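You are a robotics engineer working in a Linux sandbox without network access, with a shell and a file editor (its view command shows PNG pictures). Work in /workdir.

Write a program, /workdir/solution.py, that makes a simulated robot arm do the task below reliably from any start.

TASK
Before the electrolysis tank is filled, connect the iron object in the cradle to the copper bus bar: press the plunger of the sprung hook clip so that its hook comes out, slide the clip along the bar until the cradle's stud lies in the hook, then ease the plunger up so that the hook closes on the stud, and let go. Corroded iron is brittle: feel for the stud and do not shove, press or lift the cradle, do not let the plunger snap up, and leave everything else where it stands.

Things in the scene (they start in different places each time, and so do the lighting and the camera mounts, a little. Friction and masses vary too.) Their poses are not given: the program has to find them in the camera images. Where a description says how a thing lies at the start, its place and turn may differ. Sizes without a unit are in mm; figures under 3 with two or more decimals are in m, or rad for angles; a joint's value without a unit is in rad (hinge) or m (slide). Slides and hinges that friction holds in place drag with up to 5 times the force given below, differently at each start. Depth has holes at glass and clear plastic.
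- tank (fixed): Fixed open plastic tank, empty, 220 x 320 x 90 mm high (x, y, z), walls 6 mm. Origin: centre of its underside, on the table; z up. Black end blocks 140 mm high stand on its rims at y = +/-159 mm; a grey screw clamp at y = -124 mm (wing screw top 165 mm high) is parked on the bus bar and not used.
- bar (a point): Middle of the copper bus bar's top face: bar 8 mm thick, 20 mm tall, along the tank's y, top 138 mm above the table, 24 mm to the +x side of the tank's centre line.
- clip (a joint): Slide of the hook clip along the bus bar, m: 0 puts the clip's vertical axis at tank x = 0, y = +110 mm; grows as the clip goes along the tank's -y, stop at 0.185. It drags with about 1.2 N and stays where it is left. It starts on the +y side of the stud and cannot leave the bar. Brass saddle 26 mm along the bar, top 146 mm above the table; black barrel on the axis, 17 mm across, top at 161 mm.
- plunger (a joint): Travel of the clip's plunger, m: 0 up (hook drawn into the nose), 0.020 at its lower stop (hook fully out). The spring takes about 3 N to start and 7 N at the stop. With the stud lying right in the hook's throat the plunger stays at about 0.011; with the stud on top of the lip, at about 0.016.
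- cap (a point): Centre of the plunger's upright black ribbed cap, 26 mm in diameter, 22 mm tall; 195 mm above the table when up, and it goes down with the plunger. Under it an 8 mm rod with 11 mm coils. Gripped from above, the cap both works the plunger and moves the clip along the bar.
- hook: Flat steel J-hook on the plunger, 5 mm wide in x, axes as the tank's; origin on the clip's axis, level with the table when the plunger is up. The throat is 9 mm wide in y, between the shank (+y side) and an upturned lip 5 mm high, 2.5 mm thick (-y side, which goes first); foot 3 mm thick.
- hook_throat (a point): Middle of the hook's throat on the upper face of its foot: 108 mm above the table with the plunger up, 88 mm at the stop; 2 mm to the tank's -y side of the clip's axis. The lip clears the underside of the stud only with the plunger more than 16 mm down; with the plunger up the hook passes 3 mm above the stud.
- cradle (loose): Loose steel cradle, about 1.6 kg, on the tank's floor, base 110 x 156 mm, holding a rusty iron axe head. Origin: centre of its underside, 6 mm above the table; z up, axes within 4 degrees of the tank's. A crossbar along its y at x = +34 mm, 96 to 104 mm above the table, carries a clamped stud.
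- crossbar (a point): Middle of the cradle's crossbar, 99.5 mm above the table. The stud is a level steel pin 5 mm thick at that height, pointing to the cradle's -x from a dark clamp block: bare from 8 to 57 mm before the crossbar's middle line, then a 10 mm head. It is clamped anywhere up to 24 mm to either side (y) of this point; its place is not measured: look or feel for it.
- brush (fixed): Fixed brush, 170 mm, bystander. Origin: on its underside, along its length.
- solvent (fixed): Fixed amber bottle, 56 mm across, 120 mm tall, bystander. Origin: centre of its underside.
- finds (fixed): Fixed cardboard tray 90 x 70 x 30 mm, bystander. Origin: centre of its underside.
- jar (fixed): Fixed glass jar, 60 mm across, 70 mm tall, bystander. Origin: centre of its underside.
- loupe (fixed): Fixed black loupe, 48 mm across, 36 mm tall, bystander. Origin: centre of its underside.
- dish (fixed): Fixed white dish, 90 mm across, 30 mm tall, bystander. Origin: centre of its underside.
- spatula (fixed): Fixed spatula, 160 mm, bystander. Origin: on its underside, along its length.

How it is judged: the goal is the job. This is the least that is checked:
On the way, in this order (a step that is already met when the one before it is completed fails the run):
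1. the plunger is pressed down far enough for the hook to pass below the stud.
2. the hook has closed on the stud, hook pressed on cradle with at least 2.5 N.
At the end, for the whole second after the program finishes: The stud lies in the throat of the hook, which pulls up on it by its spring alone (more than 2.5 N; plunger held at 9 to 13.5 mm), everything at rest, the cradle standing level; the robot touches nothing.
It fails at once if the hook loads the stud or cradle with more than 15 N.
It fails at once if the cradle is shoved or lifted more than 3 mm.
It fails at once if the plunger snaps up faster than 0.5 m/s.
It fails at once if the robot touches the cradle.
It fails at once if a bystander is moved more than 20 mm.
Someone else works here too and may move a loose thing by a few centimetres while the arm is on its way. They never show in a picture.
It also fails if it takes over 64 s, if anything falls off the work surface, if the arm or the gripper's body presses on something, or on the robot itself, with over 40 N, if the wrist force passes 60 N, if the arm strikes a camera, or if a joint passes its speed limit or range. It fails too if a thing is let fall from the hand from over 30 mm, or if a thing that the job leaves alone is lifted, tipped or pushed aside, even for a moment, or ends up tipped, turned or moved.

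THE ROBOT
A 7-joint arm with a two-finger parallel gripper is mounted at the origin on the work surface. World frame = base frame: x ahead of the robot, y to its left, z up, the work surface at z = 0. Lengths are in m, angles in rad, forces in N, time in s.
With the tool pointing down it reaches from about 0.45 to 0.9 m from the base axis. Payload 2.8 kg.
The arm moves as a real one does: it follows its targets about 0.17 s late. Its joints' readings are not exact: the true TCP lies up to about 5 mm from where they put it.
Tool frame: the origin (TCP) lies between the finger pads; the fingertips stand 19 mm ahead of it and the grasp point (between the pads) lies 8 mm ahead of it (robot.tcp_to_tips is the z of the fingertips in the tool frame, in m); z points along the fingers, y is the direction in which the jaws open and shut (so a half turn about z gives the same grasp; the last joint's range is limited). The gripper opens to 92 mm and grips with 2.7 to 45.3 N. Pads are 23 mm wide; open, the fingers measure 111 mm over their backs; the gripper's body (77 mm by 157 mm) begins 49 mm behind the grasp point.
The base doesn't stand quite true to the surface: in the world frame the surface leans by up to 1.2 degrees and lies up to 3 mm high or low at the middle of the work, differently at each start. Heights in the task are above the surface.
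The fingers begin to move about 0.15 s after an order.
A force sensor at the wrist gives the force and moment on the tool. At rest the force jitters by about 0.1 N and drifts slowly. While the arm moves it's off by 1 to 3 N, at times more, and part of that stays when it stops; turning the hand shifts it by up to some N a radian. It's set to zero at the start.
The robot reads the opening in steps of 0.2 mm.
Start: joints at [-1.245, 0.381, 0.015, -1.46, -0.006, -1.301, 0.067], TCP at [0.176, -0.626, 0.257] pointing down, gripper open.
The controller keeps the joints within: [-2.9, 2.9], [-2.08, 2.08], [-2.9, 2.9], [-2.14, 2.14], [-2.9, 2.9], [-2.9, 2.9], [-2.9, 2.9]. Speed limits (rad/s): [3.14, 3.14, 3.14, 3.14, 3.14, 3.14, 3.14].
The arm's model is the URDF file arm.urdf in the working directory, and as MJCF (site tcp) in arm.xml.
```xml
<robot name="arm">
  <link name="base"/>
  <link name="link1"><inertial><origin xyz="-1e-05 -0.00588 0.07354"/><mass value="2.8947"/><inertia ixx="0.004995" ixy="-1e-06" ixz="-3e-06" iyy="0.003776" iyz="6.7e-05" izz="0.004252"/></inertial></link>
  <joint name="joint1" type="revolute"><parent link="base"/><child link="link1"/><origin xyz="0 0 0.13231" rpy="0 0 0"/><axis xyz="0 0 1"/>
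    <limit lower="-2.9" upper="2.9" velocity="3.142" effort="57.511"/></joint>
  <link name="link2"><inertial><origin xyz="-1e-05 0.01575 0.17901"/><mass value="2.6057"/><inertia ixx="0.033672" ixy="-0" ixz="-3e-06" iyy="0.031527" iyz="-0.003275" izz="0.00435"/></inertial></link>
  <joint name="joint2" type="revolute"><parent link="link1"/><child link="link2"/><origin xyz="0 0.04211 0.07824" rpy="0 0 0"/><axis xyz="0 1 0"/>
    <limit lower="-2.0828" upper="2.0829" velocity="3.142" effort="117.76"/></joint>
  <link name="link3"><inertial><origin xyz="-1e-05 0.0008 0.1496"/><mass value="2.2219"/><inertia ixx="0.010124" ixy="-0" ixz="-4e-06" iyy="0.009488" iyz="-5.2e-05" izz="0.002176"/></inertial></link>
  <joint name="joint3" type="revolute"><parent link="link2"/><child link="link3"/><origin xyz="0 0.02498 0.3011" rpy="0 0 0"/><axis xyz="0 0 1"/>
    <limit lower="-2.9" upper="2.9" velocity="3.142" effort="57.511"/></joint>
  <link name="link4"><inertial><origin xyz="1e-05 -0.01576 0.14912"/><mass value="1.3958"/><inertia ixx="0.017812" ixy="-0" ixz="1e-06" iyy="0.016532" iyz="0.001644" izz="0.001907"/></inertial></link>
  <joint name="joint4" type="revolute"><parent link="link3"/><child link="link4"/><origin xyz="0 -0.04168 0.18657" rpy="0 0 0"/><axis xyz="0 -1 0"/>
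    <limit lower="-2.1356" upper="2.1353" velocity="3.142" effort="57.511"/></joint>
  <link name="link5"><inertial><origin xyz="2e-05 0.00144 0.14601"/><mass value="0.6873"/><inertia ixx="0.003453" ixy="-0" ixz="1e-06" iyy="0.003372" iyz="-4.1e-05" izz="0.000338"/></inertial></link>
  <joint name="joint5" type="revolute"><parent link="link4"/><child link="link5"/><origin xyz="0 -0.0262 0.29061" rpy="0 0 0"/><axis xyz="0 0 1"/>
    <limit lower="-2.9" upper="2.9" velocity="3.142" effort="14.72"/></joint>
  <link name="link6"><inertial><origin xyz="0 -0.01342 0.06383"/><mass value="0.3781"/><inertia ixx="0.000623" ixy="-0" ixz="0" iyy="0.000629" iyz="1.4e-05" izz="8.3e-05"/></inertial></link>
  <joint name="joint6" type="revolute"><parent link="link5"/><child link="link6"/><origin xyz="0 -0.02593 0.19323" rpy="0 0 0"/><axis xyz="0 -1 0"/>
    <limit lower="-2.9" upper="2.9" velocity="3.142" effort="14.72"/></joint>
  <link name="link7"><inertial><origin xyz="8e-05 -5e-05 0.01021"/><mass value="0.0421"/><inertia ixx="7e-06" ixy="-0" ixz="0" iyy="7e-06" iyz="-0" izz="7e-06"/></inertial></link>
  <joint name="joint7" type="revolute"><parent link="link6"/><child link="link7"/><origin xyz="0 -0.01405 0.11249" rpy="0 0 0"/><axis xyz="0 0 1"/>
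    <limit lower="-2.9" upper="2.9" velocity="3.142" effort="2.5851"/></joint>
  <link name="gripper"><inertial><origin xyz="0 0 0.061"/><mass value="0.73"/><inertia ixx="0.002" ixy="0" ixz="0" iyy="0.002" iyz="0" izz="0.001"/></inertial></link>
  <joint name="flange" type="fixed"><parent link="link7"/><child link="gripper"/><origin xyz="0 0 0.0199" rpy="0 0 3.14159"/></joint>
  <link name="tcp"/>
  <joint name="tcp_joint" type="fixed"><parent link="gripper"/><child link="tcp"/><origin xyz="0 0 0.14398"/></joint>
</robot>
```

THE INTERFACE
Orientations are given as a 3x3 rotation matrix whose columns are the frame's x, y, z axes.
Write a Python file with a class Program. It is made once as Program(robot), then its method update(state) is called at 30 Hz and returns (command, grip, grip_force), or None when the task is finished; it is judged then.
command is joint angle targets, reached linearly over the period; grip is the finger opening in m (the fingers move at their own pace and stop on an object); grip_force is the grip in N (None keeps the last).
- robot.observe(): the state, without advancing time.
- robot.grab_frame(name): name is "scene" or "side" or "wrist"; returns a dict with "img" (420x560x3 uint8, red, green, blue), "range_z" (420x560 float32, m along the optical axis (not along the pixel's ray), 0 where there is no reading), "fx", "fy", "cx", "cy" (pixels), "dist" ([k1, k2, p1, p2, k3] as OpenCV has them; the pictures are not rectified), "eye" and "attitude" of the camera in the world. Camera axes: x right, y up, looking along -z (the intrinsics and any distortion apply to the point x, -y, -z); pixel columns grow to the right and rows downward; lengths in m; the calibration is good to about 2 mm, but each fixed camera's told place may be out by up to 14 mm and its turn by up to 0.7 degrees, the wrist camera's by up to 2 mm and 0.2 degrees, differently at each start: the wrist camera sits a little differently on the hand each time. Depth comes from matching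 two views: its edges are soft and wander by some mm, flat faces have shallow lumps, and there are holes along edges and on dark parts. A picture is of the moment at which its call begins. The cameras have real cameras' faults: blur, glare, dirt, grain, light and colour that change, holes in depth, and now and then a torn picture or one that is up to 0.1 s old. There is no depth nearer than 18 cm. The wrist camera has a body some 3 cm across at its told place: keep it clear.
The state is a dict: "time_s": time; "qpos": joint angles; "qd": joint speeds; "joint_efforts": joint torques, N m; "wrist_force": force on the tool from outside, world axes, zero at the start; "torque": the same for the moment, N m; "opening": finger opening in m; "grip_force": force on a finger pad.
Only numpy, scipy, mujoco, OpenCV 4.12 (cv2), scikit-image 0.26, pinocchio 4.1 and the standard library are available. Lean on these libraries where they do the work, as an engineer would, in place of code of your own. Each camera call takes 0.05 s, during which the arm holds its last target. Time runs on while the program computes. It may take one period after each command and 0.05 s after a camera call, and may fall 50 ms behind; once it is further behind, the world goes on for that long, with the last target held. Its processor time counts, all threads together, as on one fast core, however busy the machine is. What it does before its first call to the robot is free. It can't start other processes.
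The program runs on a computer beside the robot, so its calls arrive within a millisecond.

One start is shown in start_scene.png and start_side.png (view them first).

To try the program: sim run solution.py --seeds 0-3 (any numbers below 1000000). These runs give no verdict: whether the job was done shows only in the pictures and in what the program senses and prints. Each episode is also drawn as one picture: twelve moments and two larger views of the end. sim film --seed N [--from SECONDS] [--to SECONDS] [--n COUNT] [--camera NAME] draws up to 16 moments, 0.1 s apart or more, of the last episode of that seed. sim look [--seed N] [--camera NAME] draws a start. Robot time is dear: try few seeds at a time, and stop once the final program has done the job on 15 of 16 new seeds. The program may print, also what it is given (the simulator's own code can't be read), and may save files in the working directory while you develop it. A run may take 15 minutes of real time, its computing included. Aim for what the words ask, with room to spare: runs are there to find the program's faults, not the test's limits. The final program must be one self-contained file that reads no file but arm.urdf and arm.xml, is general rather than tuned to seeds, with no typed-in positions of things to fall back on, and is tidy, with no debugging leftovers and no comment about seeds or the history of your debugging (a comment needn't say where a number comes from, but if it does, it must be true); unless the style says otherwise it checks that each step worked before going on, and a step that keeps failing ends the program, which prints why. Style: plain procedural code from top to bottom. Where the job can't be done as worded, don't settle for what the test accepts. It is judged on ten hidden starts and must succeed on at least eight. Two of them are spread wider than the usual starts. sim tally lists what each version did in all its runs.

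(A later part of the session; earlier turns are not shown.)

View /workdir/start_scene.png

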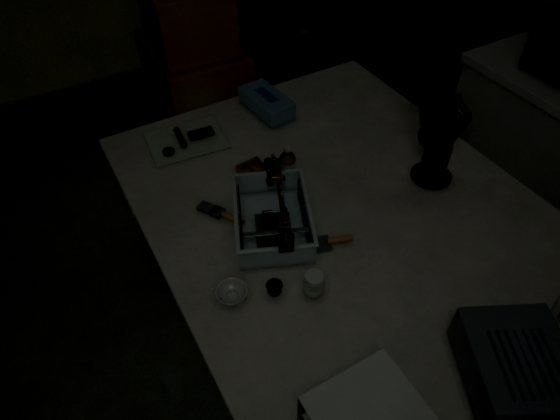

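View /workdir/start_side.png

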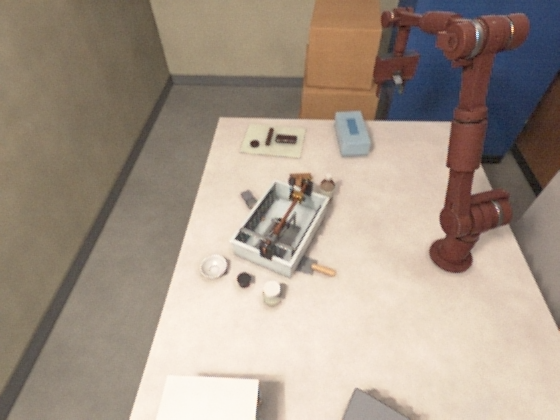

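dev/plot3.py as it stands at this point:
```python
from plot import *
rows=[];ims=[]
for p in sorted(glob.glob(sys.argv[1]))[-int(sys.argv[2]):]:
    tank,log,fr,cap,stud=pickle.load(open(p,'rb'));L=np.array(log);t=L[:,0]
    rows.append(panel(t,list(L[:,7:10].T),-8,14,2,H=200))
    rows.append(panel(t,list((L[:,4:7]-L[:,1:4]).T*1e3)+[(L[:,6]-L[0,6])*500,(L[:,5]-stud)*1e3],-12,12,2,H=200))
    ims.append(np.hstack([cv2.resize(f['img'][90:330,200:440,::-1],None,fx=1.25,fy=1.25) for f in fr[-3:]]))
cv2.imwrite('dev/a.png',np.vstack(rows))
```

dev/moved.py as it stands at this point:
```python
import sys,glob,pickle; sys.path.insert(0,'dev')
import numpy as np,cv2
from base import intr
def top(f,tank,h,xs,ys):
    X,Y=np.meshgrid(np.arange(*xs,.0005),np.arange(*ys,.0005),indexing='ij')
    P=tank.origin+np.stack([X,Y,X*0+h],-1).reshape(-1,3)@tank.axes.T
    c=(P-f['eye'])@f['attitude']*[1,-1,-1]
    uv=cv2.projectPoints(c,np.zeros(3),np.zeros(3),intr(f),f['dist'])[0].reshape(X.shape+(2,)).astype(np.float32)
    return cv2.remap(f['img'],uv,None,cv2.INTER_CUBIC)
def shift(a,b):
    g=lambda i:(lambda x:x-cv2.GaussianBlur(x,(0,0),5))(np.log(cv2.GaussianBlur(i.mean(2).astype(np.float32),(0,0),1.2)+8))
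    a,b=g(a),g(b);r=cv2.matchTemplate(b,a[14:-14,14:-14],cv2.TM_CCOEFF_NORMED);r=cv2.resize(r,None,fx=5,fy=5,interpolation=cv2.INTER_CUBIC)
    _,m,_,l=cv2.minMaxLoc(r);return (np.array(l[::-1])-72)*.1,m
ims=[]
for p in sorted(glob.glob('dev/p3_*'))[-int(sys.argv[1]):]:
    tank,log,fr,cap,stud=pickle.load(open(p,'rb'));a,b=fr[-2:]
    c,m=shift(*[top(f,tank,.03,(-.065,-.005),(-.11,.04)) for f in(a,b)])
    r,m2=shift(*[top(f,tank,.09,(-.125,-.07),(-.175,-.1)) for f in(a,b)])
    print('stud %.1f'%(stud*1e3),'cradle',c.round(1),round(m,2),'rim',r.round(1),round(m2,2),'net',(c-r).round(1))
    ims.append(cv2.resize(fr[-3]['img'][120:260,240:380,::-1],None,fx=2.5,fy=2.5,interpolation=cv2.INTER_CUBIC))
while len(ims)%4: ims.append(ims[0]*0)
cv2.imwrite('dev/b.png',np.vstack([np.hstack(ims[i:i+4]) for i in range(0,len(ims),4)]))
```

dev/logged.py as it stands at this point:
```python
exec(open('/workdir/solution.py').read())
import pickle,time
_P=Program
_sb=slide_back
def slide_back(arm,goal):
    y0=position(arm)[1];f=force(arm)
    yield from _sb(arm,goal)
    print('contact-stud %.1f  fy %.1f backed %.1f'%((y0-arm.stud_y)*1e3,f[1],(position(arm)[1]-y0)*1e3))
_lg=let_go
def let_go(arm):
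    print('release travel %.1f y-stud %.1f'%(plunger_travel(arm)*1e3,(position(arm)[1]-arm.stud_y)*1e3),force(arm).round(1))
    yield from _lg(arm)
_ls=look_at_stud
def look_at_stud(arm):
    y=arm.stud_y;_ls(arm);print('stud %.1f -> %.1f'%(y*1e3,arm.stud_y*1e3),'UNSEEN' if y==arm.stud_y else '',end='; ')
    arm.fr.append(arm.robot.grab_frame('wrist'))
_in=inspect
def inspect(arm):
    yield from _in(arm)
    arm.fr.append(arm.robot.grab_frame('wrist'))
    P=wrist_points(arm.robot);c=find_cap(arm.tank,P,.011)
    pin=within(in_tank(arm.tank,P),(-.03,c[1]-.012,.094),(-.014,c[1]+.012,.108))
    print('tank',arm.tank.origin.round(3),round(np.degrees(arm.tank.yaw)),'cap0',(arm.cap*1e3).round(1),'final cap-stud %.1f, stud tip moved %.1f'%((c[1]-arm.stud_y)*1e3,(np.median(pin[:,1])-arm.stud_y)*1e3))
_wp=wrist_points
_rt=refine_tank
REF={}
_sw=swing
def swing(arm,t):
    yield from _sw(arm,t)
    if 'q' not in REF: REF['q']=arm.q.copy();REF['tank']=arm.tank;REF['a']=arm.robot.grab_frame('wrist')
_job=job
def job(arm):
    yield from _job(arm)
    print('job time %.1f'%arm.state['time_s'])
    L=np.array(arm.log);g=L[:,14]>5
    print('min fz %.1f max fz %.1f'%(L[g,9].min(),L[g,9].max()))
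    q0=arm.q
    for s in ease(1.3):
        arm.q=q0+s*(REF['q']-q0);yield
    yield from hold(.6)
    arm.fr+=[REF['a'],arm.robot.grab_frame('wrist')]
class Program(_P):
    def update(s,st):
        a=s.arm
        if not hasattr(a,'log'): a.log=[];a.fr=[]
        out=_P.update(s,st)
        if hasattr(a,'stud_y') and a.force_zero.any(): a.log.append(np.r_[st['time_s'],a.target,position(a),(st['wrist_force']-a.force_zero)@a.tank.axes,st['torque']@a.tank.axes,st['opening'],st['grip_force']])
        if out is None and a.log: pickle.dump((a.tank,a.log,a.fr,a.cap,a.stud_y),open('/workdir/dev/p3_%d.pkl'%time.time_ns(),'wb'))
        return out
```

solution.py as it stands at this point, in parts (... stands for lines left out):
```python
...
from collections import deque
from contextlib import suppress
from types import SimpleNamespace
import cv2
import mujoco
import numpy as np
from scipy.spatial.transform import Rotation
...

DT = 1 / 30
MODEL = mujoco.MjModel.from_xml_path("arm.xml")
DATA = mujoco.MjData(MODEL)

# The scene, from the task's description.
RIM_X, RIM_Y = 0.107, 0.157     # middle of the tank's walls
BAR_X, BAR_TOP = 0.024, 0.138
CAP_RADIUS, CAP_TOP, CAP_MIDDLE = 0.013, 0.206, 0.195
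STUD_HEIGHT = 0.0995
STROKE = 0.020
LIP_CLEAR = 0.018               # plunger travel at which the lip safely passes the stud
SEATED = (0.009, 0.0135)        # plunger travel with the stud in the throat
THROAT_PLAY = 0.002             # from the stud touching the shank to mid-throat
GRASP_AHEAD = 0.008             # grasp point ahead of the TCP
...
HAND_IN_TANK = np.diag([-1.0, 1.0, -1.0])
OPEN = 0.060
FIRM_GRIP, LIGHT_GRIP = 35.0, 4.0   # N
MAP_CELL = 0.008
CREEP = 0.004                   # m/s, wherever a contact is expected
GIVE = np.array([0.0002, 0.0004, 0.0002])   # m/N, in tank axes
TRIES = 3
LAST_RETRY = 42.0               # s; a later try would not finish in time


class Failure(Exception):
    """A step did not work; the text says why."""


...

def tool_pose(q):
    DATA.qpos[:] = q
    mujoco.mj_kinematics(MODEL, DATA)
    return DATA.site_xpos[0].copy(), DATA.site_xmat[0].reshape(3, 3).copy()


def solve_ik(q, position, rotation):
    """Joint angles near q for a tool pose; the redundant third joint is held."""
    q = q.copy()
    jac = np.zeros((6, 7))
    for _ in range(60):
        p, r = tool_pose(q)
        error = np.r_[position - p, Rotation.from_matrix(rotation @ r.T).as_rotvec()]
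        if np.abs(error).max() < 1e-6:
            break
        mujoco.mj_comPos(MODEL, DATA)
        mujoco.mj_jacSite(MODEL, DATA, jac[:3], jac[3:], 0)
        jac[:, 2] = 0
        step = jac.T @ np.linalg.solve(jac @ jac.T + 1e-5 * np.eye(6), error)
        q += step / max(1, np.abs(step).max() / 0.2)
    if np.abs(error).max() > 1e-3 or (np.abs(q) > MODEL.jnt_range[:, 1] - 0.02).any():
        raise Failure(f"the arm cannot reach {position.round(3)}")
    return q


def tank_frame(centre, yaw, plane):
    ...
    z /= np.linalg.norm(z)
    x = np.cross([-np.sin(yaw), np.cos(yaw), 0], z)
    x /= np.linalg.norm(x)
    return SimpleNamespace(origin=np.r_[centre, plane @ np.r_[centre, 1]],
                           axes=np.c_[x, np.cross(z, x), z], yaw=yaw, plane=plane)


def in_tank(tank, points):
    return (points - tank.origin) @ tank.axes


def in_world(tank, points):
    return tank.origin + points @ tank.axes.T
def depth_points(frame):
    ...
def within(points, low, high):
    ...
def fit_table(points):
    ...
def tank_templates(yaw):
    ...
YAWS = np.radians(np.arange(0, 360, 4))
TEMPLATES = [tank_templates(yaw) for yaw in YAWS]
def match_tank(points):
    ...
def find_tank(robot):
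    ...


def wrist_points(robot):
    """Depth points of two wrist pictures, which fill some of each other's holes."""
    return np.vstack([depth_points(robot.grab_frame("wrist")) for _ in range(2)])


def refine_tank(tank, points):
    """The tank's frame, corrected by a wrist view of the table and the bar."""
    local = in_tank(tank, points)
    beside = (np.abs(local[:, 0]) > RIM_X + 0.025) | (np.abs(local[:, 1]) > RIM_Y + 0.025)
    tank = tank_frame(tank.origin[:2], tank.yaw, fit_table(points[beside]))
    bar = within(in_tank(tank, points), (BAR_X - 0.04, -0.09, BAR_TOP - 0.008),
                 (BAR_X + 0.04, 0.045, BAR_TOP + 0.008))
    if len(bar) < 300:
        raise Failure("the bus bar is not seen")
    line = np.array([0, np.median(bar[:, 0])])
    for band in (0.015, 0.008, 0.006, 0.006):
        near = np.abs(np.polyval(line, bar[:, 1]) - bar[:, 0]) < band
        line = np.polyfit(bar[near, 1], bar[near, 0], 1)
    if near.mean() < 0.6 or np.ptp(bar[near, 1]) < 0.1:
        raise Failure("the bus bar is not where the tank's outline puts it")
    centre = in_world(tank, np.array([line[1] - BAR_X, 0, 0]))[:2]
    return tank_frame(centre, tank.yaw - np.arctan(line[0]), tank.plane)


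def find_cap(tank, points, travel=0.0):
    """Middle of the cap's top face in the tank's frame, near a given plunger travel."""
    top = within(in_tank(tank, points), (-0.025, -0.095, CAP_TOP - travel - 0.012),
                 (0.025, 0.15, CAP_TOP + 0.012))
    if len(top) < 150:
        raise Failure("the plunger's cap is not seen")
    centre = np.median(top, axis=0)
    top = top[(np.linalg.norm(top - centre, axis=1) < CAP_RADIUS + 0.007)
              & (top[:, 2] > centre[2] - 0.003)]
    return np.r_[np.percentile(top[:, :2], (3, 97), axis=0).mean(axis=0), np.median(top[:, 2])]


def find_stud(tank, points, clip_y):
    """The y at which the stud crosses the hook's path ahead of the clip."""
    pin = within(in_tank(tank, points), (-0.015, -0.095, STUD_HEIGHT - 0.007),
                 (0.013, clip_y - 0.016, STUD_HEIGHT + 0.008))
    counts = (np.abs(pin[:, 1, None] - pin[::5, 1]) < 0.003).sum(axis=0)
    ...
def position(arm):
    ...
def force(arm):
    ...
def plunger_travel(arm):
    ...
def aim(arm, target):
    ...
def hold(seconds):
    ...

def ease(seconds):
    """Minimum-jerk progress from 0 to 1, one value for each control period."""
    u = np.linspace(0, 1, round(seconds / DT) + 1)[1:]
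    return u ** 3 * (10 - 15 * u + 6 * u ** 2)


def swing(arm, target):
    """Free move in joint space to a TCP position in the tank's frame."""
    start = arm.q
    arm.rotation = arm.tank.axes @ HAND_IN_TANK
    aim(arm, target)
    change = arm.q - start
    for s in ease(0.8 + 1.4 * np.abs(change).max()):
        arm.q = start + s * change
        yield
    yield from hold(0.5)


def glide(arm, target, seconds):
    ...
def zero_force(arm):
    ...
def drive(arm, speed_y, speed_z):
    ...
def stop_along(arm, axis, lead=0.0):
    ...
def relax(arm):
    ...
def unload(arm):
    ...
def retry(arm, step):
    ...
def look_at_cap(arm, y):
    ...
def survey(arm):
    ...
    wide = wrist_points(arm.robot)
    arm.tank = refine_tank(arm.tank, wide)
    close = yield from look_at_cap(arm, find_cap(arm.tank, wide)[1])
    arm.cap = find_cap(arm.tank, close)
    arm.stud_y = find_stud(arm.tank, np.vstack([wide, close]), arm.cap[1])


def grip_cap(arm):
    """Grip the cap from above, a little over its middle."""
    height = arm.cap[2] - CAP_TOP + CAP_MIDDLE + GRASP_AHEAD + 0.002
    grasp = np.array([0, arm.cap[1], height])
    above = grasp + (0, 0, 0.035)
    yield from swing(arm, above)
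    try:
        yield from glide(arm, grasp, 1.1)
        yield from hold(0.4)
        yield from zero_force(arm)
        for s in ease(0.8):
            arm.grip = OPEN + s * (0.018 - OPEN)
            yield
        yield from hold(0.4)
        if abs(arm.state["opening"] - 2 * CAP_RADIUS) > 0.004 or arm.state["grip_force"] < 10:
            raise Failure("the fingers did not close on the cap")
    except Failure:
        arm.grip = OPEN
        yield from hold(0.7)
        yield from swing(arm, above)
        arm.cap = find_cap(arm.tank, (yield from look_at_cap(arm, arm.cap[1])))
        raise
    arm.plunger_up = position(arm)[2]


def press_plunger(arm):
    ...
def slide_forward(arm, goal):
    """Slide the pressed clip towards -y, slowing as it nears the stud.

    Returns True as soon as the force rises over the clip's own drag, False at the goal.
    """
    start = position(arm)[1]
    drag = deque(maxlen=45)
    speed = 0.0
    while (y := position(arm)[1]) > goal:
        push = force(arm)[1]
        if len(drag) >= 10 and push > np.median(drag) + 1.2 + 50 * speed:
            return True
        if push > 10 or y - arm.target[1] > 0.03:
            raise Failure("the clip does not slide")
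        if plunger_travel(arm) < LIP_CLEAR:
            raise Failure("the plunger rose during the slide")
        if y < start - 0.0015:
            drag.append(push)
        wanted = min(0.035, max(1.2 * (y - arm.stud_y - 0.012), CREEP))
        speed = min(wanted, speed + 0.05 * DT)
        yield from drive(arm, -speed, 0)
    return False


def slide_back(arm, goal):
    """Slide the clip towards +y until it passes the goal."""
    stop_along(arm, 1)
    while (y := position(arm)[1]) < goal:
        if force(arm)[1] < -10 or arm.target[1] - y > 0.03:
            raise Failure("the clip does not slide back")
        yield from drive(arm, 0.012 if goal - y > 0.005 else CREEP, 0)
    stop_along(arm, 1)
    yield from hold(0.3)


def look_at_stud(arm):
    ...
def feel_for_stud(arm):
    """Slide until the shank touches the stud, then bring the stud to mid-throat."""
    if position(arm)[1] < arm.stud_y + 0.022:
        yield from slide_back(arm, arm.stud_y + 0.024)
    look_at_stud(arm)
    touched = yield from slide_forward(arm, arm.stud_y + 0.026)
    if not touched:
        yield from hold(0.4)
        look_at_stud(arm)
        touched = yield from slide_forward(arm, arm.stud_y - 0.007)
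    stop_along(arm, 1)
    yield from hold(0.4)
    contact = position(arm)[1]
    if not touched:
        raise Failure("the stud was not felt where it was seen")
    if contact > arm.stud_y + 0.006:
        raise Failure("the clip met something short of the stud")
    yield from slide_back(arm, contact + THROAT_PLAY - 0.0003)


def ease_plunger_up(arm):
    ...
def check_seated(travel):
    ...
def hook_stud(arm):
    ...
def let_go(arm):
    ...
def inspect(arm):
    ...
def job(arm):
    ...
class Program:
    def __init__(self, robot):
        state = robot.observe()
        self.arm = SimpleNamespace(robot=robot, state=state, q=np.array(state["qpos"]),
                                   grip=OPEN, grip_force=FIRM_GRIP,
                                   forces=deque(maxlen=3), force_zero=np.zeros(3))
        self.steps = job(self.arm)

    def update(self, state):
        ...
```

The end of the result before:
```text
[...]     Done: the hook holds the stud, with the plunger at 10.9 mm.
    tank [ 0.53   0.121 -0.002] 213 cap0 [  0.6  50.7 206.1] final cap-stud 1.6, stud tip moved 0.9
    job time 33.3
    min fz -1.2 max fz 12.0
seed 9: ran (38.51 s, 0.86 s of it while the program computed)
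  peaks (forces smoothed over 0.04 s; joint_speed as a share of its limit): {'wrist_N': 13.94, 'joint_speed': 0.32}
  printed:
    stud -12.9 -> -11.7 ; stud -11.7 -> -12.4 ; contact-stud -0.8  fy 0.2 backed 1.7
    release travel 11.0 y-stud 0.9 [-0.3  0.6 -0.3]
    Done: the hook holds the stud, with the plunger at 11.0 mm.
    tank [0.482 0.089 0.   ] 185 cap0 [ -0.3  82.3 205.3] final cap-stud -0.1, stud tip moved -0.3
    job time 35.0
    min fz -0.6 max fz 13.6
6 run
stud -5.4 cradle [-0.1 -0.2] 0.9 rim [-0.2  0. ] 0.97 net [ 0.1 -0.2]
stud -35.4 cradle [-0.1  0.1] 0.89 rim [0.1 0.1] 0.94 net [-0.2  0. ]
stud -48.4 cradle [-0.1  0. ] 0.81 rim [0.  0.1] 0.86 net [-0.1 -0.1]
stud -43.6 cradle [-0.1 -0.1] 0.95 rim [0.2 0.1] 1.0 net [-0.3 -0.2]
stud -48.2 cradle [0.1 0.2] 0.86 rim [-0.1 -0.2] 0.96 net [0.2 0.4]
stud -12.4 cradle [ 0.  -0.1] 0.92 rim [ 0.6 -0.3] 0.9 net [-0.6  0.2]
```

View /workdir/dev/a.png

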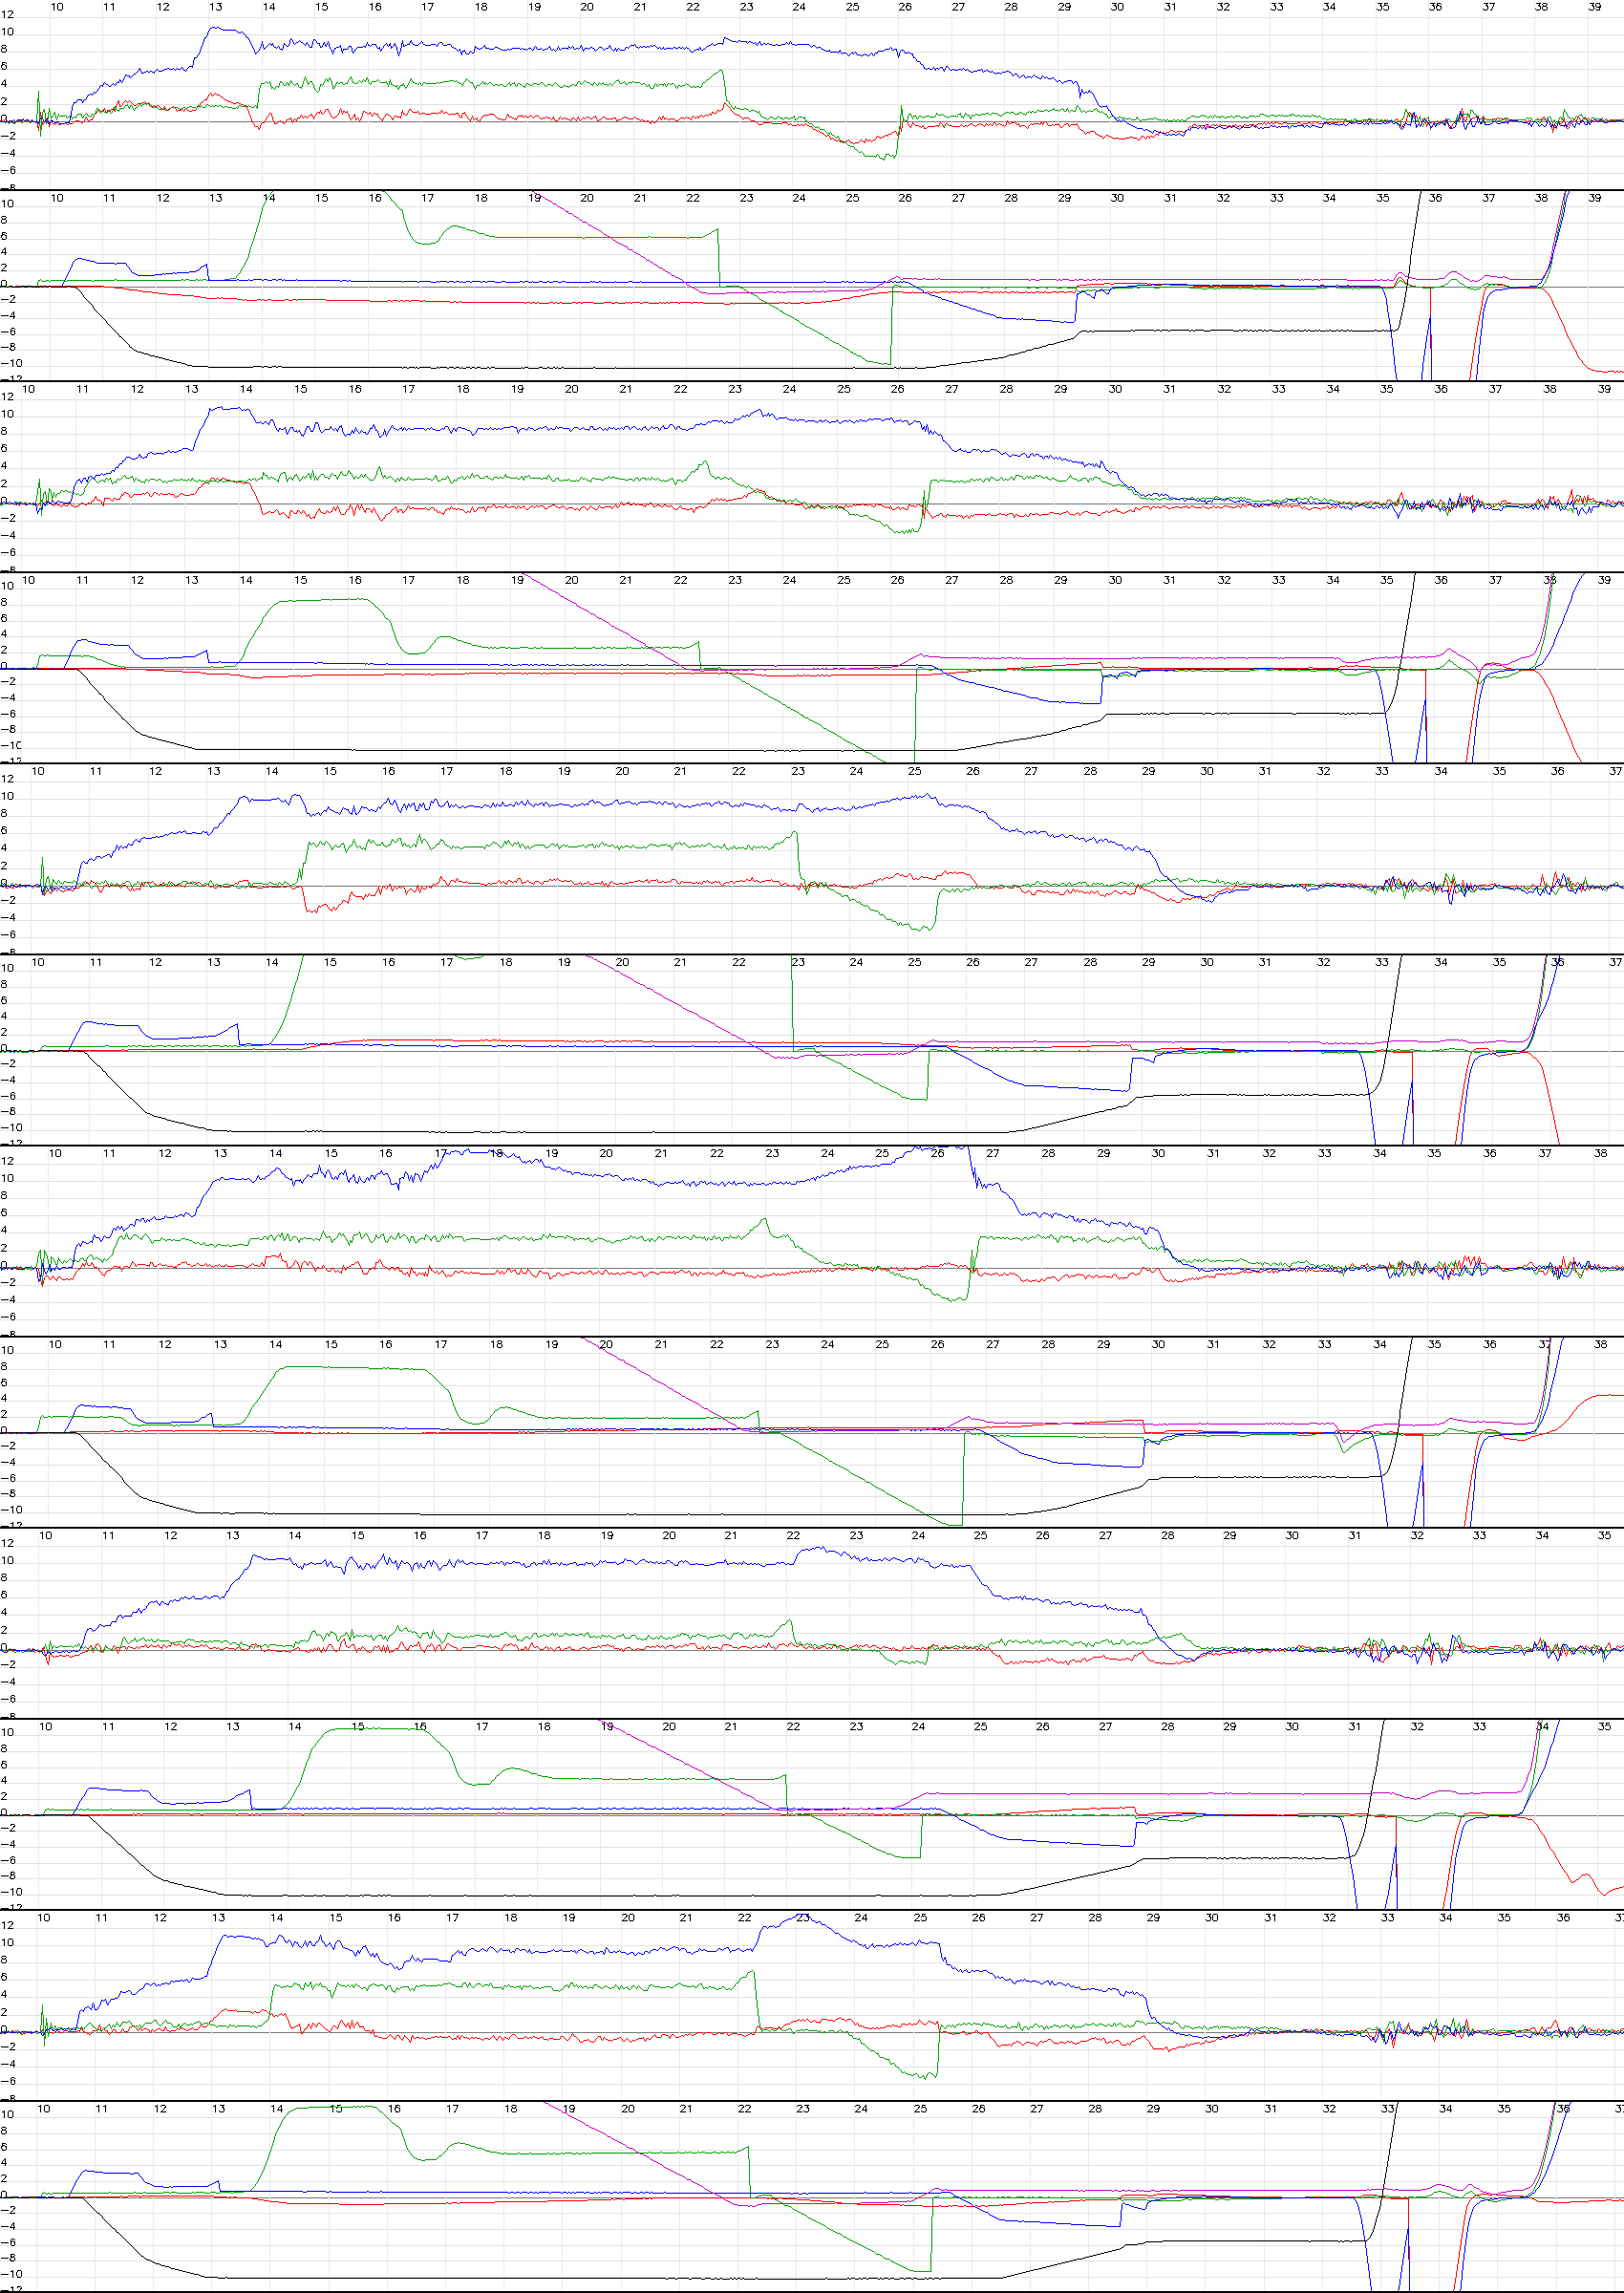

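```bash
cd /workdir; python3 - <<'E'
s=open('solution.py').read()
def rep(a,b):
    global s
    assert a in s,a
    s=s.replace(a,b)
i=s.index("def refine_tank");j=s.index("def find_cap")
s=s[:i]+'''def refine_tank(tank, points):
    """The tank's frame, corrected by a wrist view of the table, the end rims and the bar."""
    local = in_tank(tank, points)
    beside = (np.abs(local[:, 0]) > RIM_X + 0.025) | (np.abs(local[:, 1]) > RIM_Y + 0.025)
    tank = tank_frame(tank.origin[:2], tank.yaw, fit_table(points[beside]))
    local = in_tank(tank, points)

    offsets = []
    for y in (-RIM_Y, RIM_Y):
        rim = within(local, (-0.08, y - 0.03, RIM_TOP - 0.006), (-0.04, y + 0.03, RIM_TOP + 0.004))
        if len(rim) > 60:
            offsets.append(np.median(rim[:, 1]) - y)
    if not offsets:
        raise Failure("the tank's ends are not seen")
    middle = np.mean(offsets)

    bar = within(local, (BAR_X - 0.035, middle - 0.10, BAR_TOP - 0.008),
                 (BAR_X + 0.035, middle + 0.025, BAR_TOP + 0.008))
    if len(bar) < 300:
        raise Failure("the bus bar is not seen")
    line = np.array([0, np.median(bar[:, 0])])
    for band in (0.015, 0.008, 0.006, 0.006):
        near = np.abs(np.polyval(line, bar[:, 1]) - bar[:, 0]) < band
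        if near.mean() < 0.5 or np.ptp(bar[near, 1]) < 0.08:
            raise Failure("the bus bar is not where the tank's outline puts it")
        line = np.polyfit(bar[near, 1], bar[near, 0], 1)
    centre = in_world(tank, np.array([np.polyval(line, middle) - BAR_X, middle, 0]))[:2]
    return tank_frame(centre, tank.yaw - np.arctan(line[0]), tank.plane)


'''+s[j:]
rep("BAR_X, BAR_TOP =","RIM_TOP = 0.090\nBAR_X, BAR_TOP =")
rep("""    stop_along(arm, 1)
    yield from hold(0.4)
    contact = position(arm)[1]
""","""    pressed = position(arm)[1]
    stop_along(arm, 1)
    yield from hold(0.4)
    contact = min(position(arm)[1], pressed + 0.0005)   # less the arm's springing back
""")
rep("y - arm.target[1] > 0.03","y - arm.target[1] > MAX_LAG")
rep("arm.target[1] - y > 0.03","arm.target[1] - y > MAX_LAG")
rep("TRIES = 3\n","MAX_LAG = 0.045                 # of the hand behind its target while it slides the clip\nTRIES = 3\n")
open('solution.py','w').write(s)
E
cat > dev/t4.py <<'E'
exec(open('solution.py').read())
import glob,pickle
rng=np.random.default_rng(0)
for p in sorted(glob.glob('dev/p3_*'))[-10:]:
    tank,log,fr,cap,stud=pickle.load(open(p,'rb'));P=np.vstack([depth_points(fr[-2])]*2);r=[]
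    for k in range(12):
        t=tank_frame(tank.origin[:2]+rng.uniform(-.013,.013,2),tank.yaw+rng.uniform(-.06,.06),tank.plane+[.005,-.005,.005])
        try:
            t=refine_tank(t,P);c=find_cap(t,P);r.append(np.r_[in_tank(tank,t.origin)*1e3,np.degrees(t.yaw-tank.yaw),c*1e3,find_stud(t,P,c[1])*1e3])
        except Failure as e: print(e)
    print(np.mean(r,0).round(1).tolist(),np.ptp(r,axis=0).round(1).tolist())
for p in sorted(glob.glob('dev/p0_*')):
    st,fr=pickle.load(open(p,'rb'));m=[match_tank(depth_points(fr[n]))[0] for n in('scene','side')];b=sum(m).argmax()
    print([(round(float(x[b]),2),round(float(np.roll(x,45)[b-1:b+2].max()),2)) for x in m])
# height of the first swing over a range of tank poses
q0=np.array([-1.245,0.381,0.015,-1.46,-0.006,-1.301,0.067])
for c in((.45,0),(.48,.2),(.5,-.2),(.72,.15),(.75,-.15)):
  o=[]
  for yaw in(110,140,180,220,250):
    t=tank_frame(np.array(c),np.radians(yaw),np.zeros(3))
    try:
        q=solve_ik(q0,in_world(t,np.array([.02,.02,.33])),t.axes@HAND_IN_TANK);z=min(tool_pose(q0+s*(q-q0))[0][2] for s in np.linspace(0,1,30))
        for y in(.11,-.07): solve_ik(q,in_world(t,np.array([0,y,.185])),t.axes@HAND_IN_TANK);solve_ik(q,in_world(t,np.array([.03,y,.31])),t.axes@HAND_IN_TANK)
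        o.append(round(float(z),3))
    except Failure as e: o.append(str(e))
  print(c,o)
E
python3 dev/t4.py
cat > dev/faultA.py <<'E'
exec(open('/workdir/dev/logged.py').read())
_l2=look_at_stud;N=[0]
def look_at_stud(arm):
    _l2(arm);N[0]+=1
    if N[0]<=2: arm.stud_y-=.03
E
cat > dev/faultB.py <<'E'
exec(open('/workdir/dev/logged.py').read())
_s2=slide_back;N=[0]
def slide_back(arm,goal):
    N[0]+=1
    yield from _s2(arm,goal+(.005 if N[0]==1 else 0))
E
sed 's/\.005 if/.016 if/' dev/faultB.py > dev/faultC.py
for f in A B C; do sim run dev/fault$f.py --seeds 8 | grep -v drawn; done;  python3 dev/plot3.py 'dev/p3_*' 3; python3 dev/moved.py 3
```

View /workdir/dev/a.png

```text
[0.0, 10.5, 0.0, -0.2, -0.2, 79.4, 206.7, -31.6] [0.1, 8.1, 0.0, 0.1, 0.2, 8.1, 0.0, 8.1]
[0.2, 5.1, 0.1, 0.3, 1.0, 67.7, 204.9, -6.8] [0.1, 7.7, 0.0, 0.1, 0.1, 7.7, 0.0, 7.7]
[0.0, -4.6, 0.0, -0.0, 1.5, 102.6, 205.6, -50.7] [0.1, 8.1, 0.0, 0.1, 0.2, 8.1, 0.0, 8.1]
[-0.4, -13.4, 0.0, 0.0, 1.4, 93.1, 205.3, -42.9] [0.1, 6.4, 0.1, 0.1, 0.3, 6.4, 0.1, 6.4]
[-0.2, 2.4, 0.1, 0.0, -0.4, 105.6, 205.3, -9.1] [0.1, 6.1, 0.1, 0.1, 0.3, 6.1, 0.1, 6.1]
[0.3, -7.2, 0.0, -0.1, 0.4, 79.1, 205.9, -29.7] [0.1, 6.6, 0.1, 0.0, 0.1, 6.6, 0.1, 6.6]
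[-0.0, -6.0, -0.0, 0.3, 0.6, 59.5, 205.5, -43.0] [0.2, 7.5, 0.0, 0.2, 0.4, 7.5, 0.0, 7.6]
[-0.0, 2.0, -0.0, 0.1, 0.3, 93.4, 206.1, -47.2] [0.1, 6.9, 0.0, 0.1, 0.1, 6.9, 0.0, 6.9]
[0.1, -15.6, 0.0, -0.1, 0.0, 66.0, 206.0, -32.5] [0.1, 7.4, 0.0, 0.3, 0.4, 7.4, 0.0, 7.4]
[-0.3, 8.5, -0.0, 0.3, 0.4, 73.7, 204.9, -22.5] [0.1, 5.1, 0.1, 0.1, 0.1, 5.1, 0.1, 5.1]
[(0.73, 0.44), (0.67, 0.41)]
[(0.73, 0.44), (0.63, 0.41)]
[(0.75, 0.46), (0.67, 0.42)]
[(0.75, 0.44), (0.74, 0.45)]
[(0.66, 0.43), (0.69, 0.42)]
[(0.63, 0.4), (0.72, 0.41)]
(0.45, 0) ['the arm cannot reach [ 0.347 -0.038  0.185]', 'the arm cannot reach [ 0.379 -0.084  0.185]', 0.257, 'the arm cannot reach [0.405 0.054 0.185]', 'the arm cannot reach [0.384 0.024 0.185]']
(0.48, 0.2) [0.257, 0.257, 0.257, 0.257, 0.257]
(0.5, -0.2) [0.257, 0.257, 0.257, 0.257, 0.257]
(0.72, 0.15) [0.257, 0.257, 0.257, 0.257, 0.257]
(0.75, -0.15) [0.257, 0.257, 0.257, 0.257, 0.257]
seed 8: ran (37.02 s, 1.0 s of it while the program computed)
  peaks (forces smoothed over 0.04 s; joint_speed as a share of its limit): {'wrist_N': 12.87, 'joint_speed': 0.32}
  printed:
    stud -32.4 -> -32.1 ; Trying again: the clip met something short of the stud.
    stud -62.1 -> -62.1 UNSEEN; stud -92.1 -> -92.1 UNSEEN; Trying again: the clip met something short of the stud.
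    contact-stud 19.0  fy 0.3 backed 5.2
    stud -92.1 -> -92.1 UNSEEN; stud -92.1 -> -92.1 UNSEEN; release travel 10.8 y-stud 19.0 [-0.1  0.3 -0.2]
    Stopped: the clip met something short of the stud.
    job time 33.8
    min fz -1.2 max fz 12.7
1 run
seed 8: ran (53.27 s, 0.65 s of it while the program computed)
  peaks (forces smoothed over 0.04 s; joint_speed as a share of its limit): {'wrist_N': 11.92, 'joint_speed': 0.32}
  printed:
    stud -32.0 -> -32.1 ; stud -32.1 -> -32.2 ; contact-stud 0.7  fy 0.7 backed 6.9
    Trying again: the plunger rests at 15.7 mm, so the stud is not in the hook's throat.
    contact-stud 7.6  fy 0.2 backed 16.6
    stud -32.2 -> -32.1 ; stud -32.1 -> -32.1 ; contact-stud 0.8  fy 0.3 backed 1.9
    release travel 10.8 y-stud 2.7 [ 0.  -0.  -0.1]
    Done: the hook holds the stud, with the plunger at 10.8 mm.
    tank [ 0.521  0.134 -0.002] 213 cap0 [  0.4  66.8 206.1] final cap-stud 1.0, stud tip moved 0.7
    job time 49.8
    min fz -1.2 max fz 11.8
1 run
seed 8: ran (58.41 s, 0.96 s of it while the program computed)
  peaks (forces smoothed over 0.04 s; joint_speed as a share of its limit): {'wrist_N': 11.99, 'joint_speed': 0.32}
  printed:
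    stud -32.2 -> -32.0 ; stud -32.0 -> -31.9 ; contact-stud 0.3  fy 0.5 backed 18.0
    Trying again: the plunger rests at 0.0 mm, so the stud is not in the hook's throat.
    contact-stud 18.4  fy -1.4 backed 5.9
    stud -31.9 -> -31.8 ; stud -31.8 -> -31.8 ; contact-stud 0.4  fy -0.5 backed 2.0
    release travel 10.8 y-stud 2.5 [-0.5 -0.4 -0.1]
    Done: the hook holds the stud, with the plunger at 10.8 mm.
    tank [ 0.521  0.134 -0.002] 212 cap0 [  0.4  66.2 206.1] final cap-stud 0.9, stud tip moved 0.4
    job time 54.9
    min fz -1.1 max fz 11.8
1 run
stud -92.1 cradle [ 0.6 -5.9] 0.19 rim [0.1 0.1] 0.91 net [ 0.5 -6. ]
stud -32.1 cradle [0.1 0.2] 0.86 rim [0. 0.] 0.97 net [0.1 0.2]
stud -31.8 cradle [0.1 0.2] 0.87 rim [0.  0.1] 0.97 net [0.1 0.1]
```

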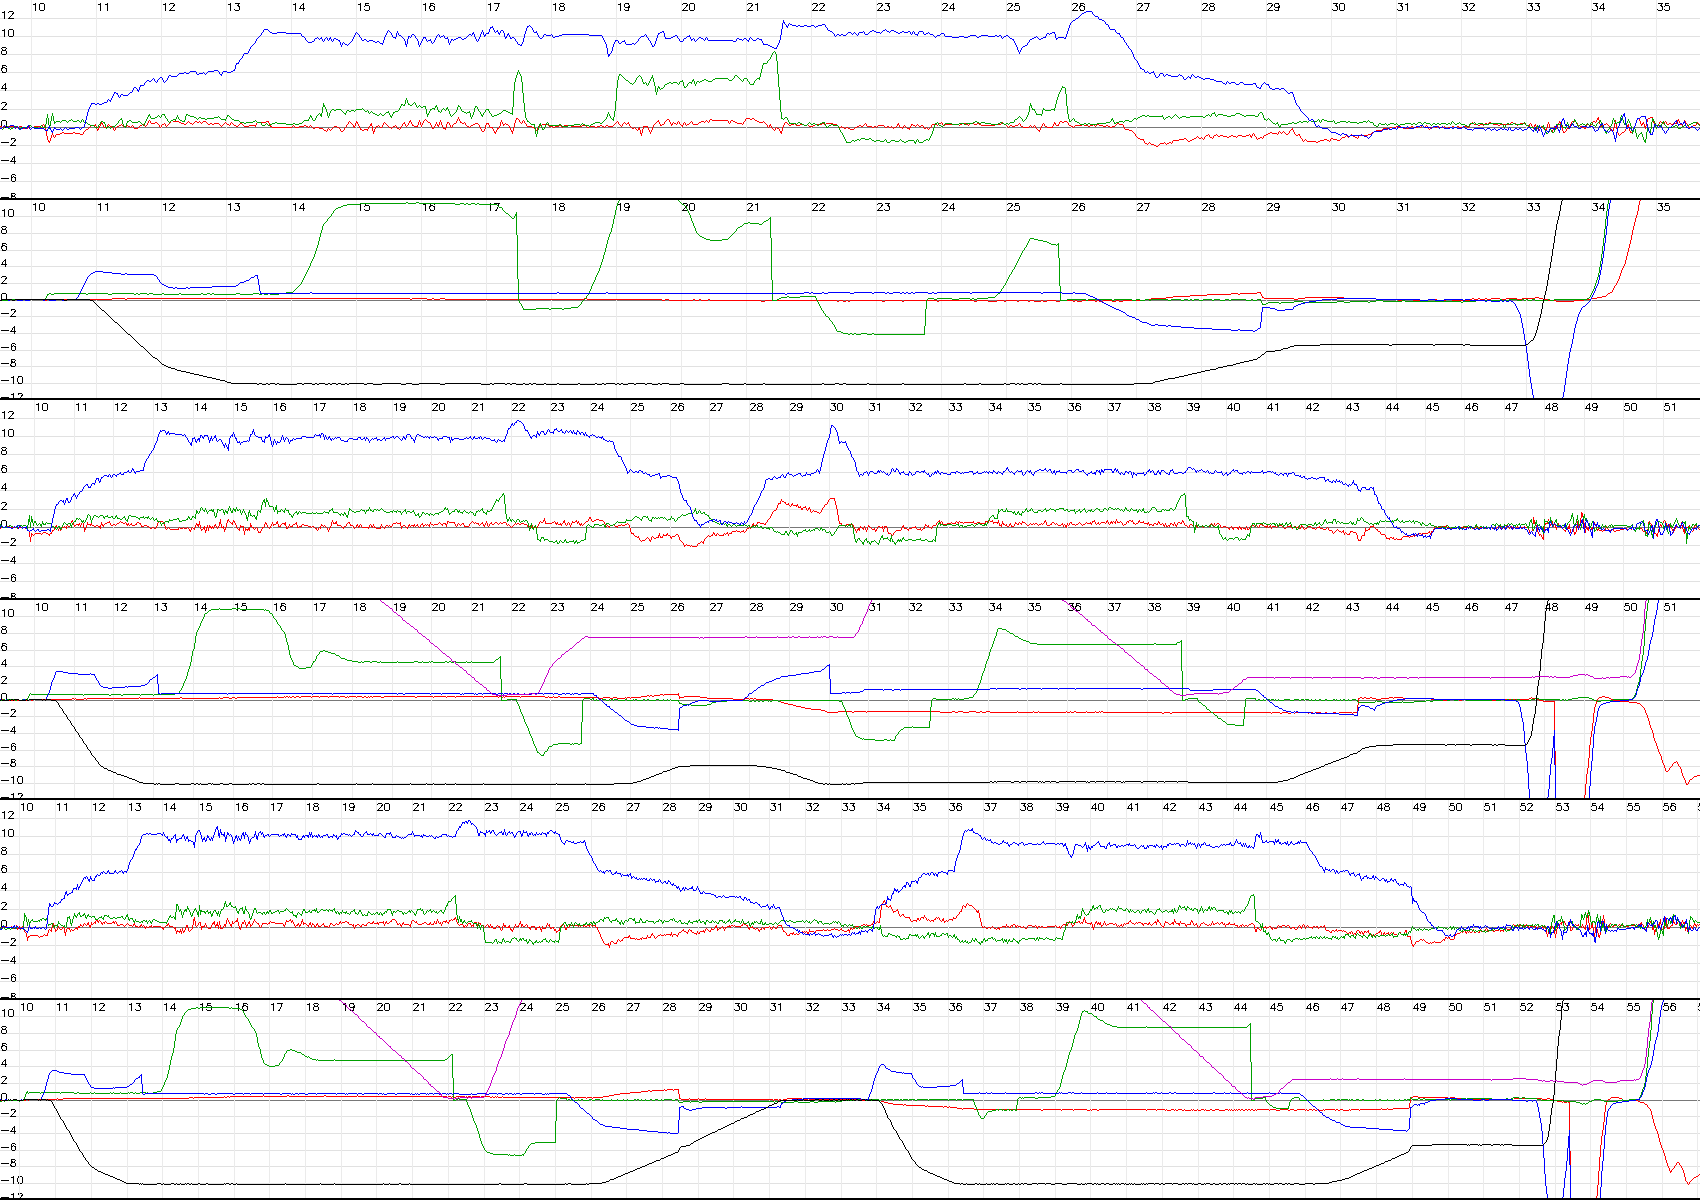

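```bash
cd /workdir; python3 - <<'E'
s=open('solution.py').read()
def rep(a,b):
    global s
    assert a in s,a
    s=s.replace(a,b)
rep("    drag = deque(maxlen=45)\n","")
rep("if len(drag) >= 10 and push > np.median(drag) + 1.2 + 50 * speed:","if len(arm.drag) >= 8 and push > np.median(arm.drag) + 1.1 + 40 * speed:")
rep("            drag.append(push)","            arm.drag.append(push)")
rep("min(0.035,","min(0.03,")
rep("arm.stud_y - 0.007)","arm.stud_y - 0.005)")
rep("""        raise Failure("the clip met something short""","""        arm.stud_y = contact   # so that the next try backs away from it and looks again
        raise Failure("the clip met something short""")
rep("force_zero=np.zeros(3))","force_zero=np.zeros(3),\n                                   drag=deque(maxlen=90))")
rep("""    centre = in_world(tank, np.array([np.polyval""","""    middle -= 0.06 * line[0]   # the rims were measured 60 mm off the centre line
    centre = in_world(tank, np.array([np.polyval""")
rep("""def swing(arm, target):""","""def swing(arm, target, lean=0.0):""")
rep("arm.rotation = arm.tank.axes @ HAND_IN_TANK","arm.rotation = hand_rotation(arm.tank, lean)")
rep("""def in_tank(tank, points):""",'''def hand_rotation(tank, lean):
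    """The hand pointing down, leant about its jaws' axis."""
    return tank.axes @ Rotation.from_euler("y", lean).as_matrix() @ HAND_IN_TANK


def in_tank(tank, points):''')
rep("""def grip_cap(arm):""",'''def choose_lean(arm):
    """The least lean of the hand with which the arm reaches both ends of the slide."""
    for lean in np.radians((0, -8, 8, -16, 16)):
        with suppress(Failure):
            for y in (arm.cap[1], arm.stud_y):
                lowest = in_world(arm.tank, np.array([0, y, CAP_MIDDLE - STROKE]))
                solve_ik(arm.q, lowest, hand_rotation(arm.tank, lean), margin=0.05)
            return lean
    raise Failure("the clip's path is out of the arm's reach")


def grip_cap(arm):''')
rep("def solve_ik(q, position, rotation):","def solve_ik(q, point, rotation, margin=0.01):")
rep("np.r_[position - p,","np.r_[point - p,")
rep("[:, 1] - 0.02)","[:, 1] - margin)")
rep("{position.round(3)}","{point.round(3)}")
rep("""    yield from swing(arm, above)
    try""","""    yield from swing(arm, above, choose_lean(arm))
    try""")
rep("LAST_RETRY = 42.0               # s; a later try would not finish in time","LAST_RETRY = 40.0               # s; a later try might not finish in time")
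open('solution.py','w').write(s)
s=open('dev/logged.py').read()
rep("def swing(arm,t):\n    yield from _sw(arm,t)","def swing(arm,t,lean=0.):\n    if lean: print('lean',lean)\n    yield from _sw(arm,t,lean)")
open('dev/logged.py','w').write(s)
E
sed -i 's/N\[0\]<=2/N[0]<=1/' dev/faultA.py
cat > dev/faultD.py <<'E'
exec(open('/workdir/dev/logged.py').read())
def choose_lean(arm): return np.radians(-16)
E
cat > dev/t5.py <<'E'
exec(open('solution.py').read())
q0=np.array([-1.245,0.381,0.015,-1.46,-0.006,-1.301,0.067])
for c in((.42,0),(.45,0),(.48,0)):
  o=[]
  for yaw in(130,150,180,210,230):
    t=tank_frame(np.array(c),np.radians(yaw),np.zeros(3))
    try:
        q=solve_ik(q0,in_world(t,np.array([.03,.11,.31])),hand_rotation(t,0))
        o.append(round(np.degrees(choose_lean(SimpleNamespace(q=q,tank=t,cap=[0,.11],stud_y=-.06)))))
    except Failure as e: o.append(str(e))
  print(c,o)
E
python3 dev/t5.py
sim run dev/faultA.py --seeds 8 | grep -v drawn; sim run dev/faultD.py --seeds 9 | grep -v drawn;  python3 dev/plot3.py 'dev/p3_*' 2; python3 dev/moved.py 2
```

View /workdir/dev/a.png

```text
(0.42, 0) ["the clip's path is out of the arm's reach", -16, -8, -16, "the clip's path is out of the arm's reach"]
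(0.45, 0) [-16, -8, 0, -8, -16]
(0.48, 0) [-8, 0, 0, 0, 0]
seed 8: ran (42.58 s, 1.07 s of it while the program computed)
  peaks (forces smoothed over 0.04 s; joint_speed as a share of its limit): {'wrist_N': 11.78, 'joint_speed': 0.32}
  printed:
    stud -33.1 -> -32.9 ; Trying again: the clip met something short of the stud.
    contact-stud -0.1  fy 0.3 backed 24.4
    stud -33.4 -> -33.7 ; stud -33.7 -> -33.7 ; contact-stud 0.2  fy 0.5 backed 2.0
    release travel 10.8 y-stud 2.2 [-0.4  0.4  0. ]
    Done: the hook holds the stud, with the plunger at 10.8 mm.
    tank [ 0.522  0.134 -0.002] 213 cap0 [  0.8  65.7 206.1] final cap-stud 1.0, stud tip moved 0.4
    job time 39.1
    min fz -1.1 max fz 11.7
1 run
seed 9: ran (40.16 s, 1.07 s of it while the program computed)
  peaks (forces smoothed over 0.04 s; joint_speed as a share of its limit): {'wrist_N': 13.69, 'joint_speed': 0.32}
  printed:
    lean -0.2792526803190927
    stud -22.0 -> -20.5 ; stud -20.5 -> -21.2 ; contact-stud -0.8  fy 0.5 backed 1.7
    release travel 11.0 y-stud 0.8 [ 0.1 -0.1 -0.4]
    Done: the hook holds the stud, with the plunger at 11.1 mm.
    tank [0.483 0.08  0.   ] 185 cap0 [  0.3  73.6 205.2] final cap-stud 0.5, stud tip moved -0.5
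    job time 36.7
    min fz -0.8 max fz 12.7
1 run
stud -33.7 cradle [ 0.1 -1.2] 0.86 rim [0.  0.1] 0.97 net [ 0.1 -1.3]
stud -21.2 cradle [0.  0.1] 0.92 rim [0.7 0.2] 0.92 net [-0.7 -0.1]
```

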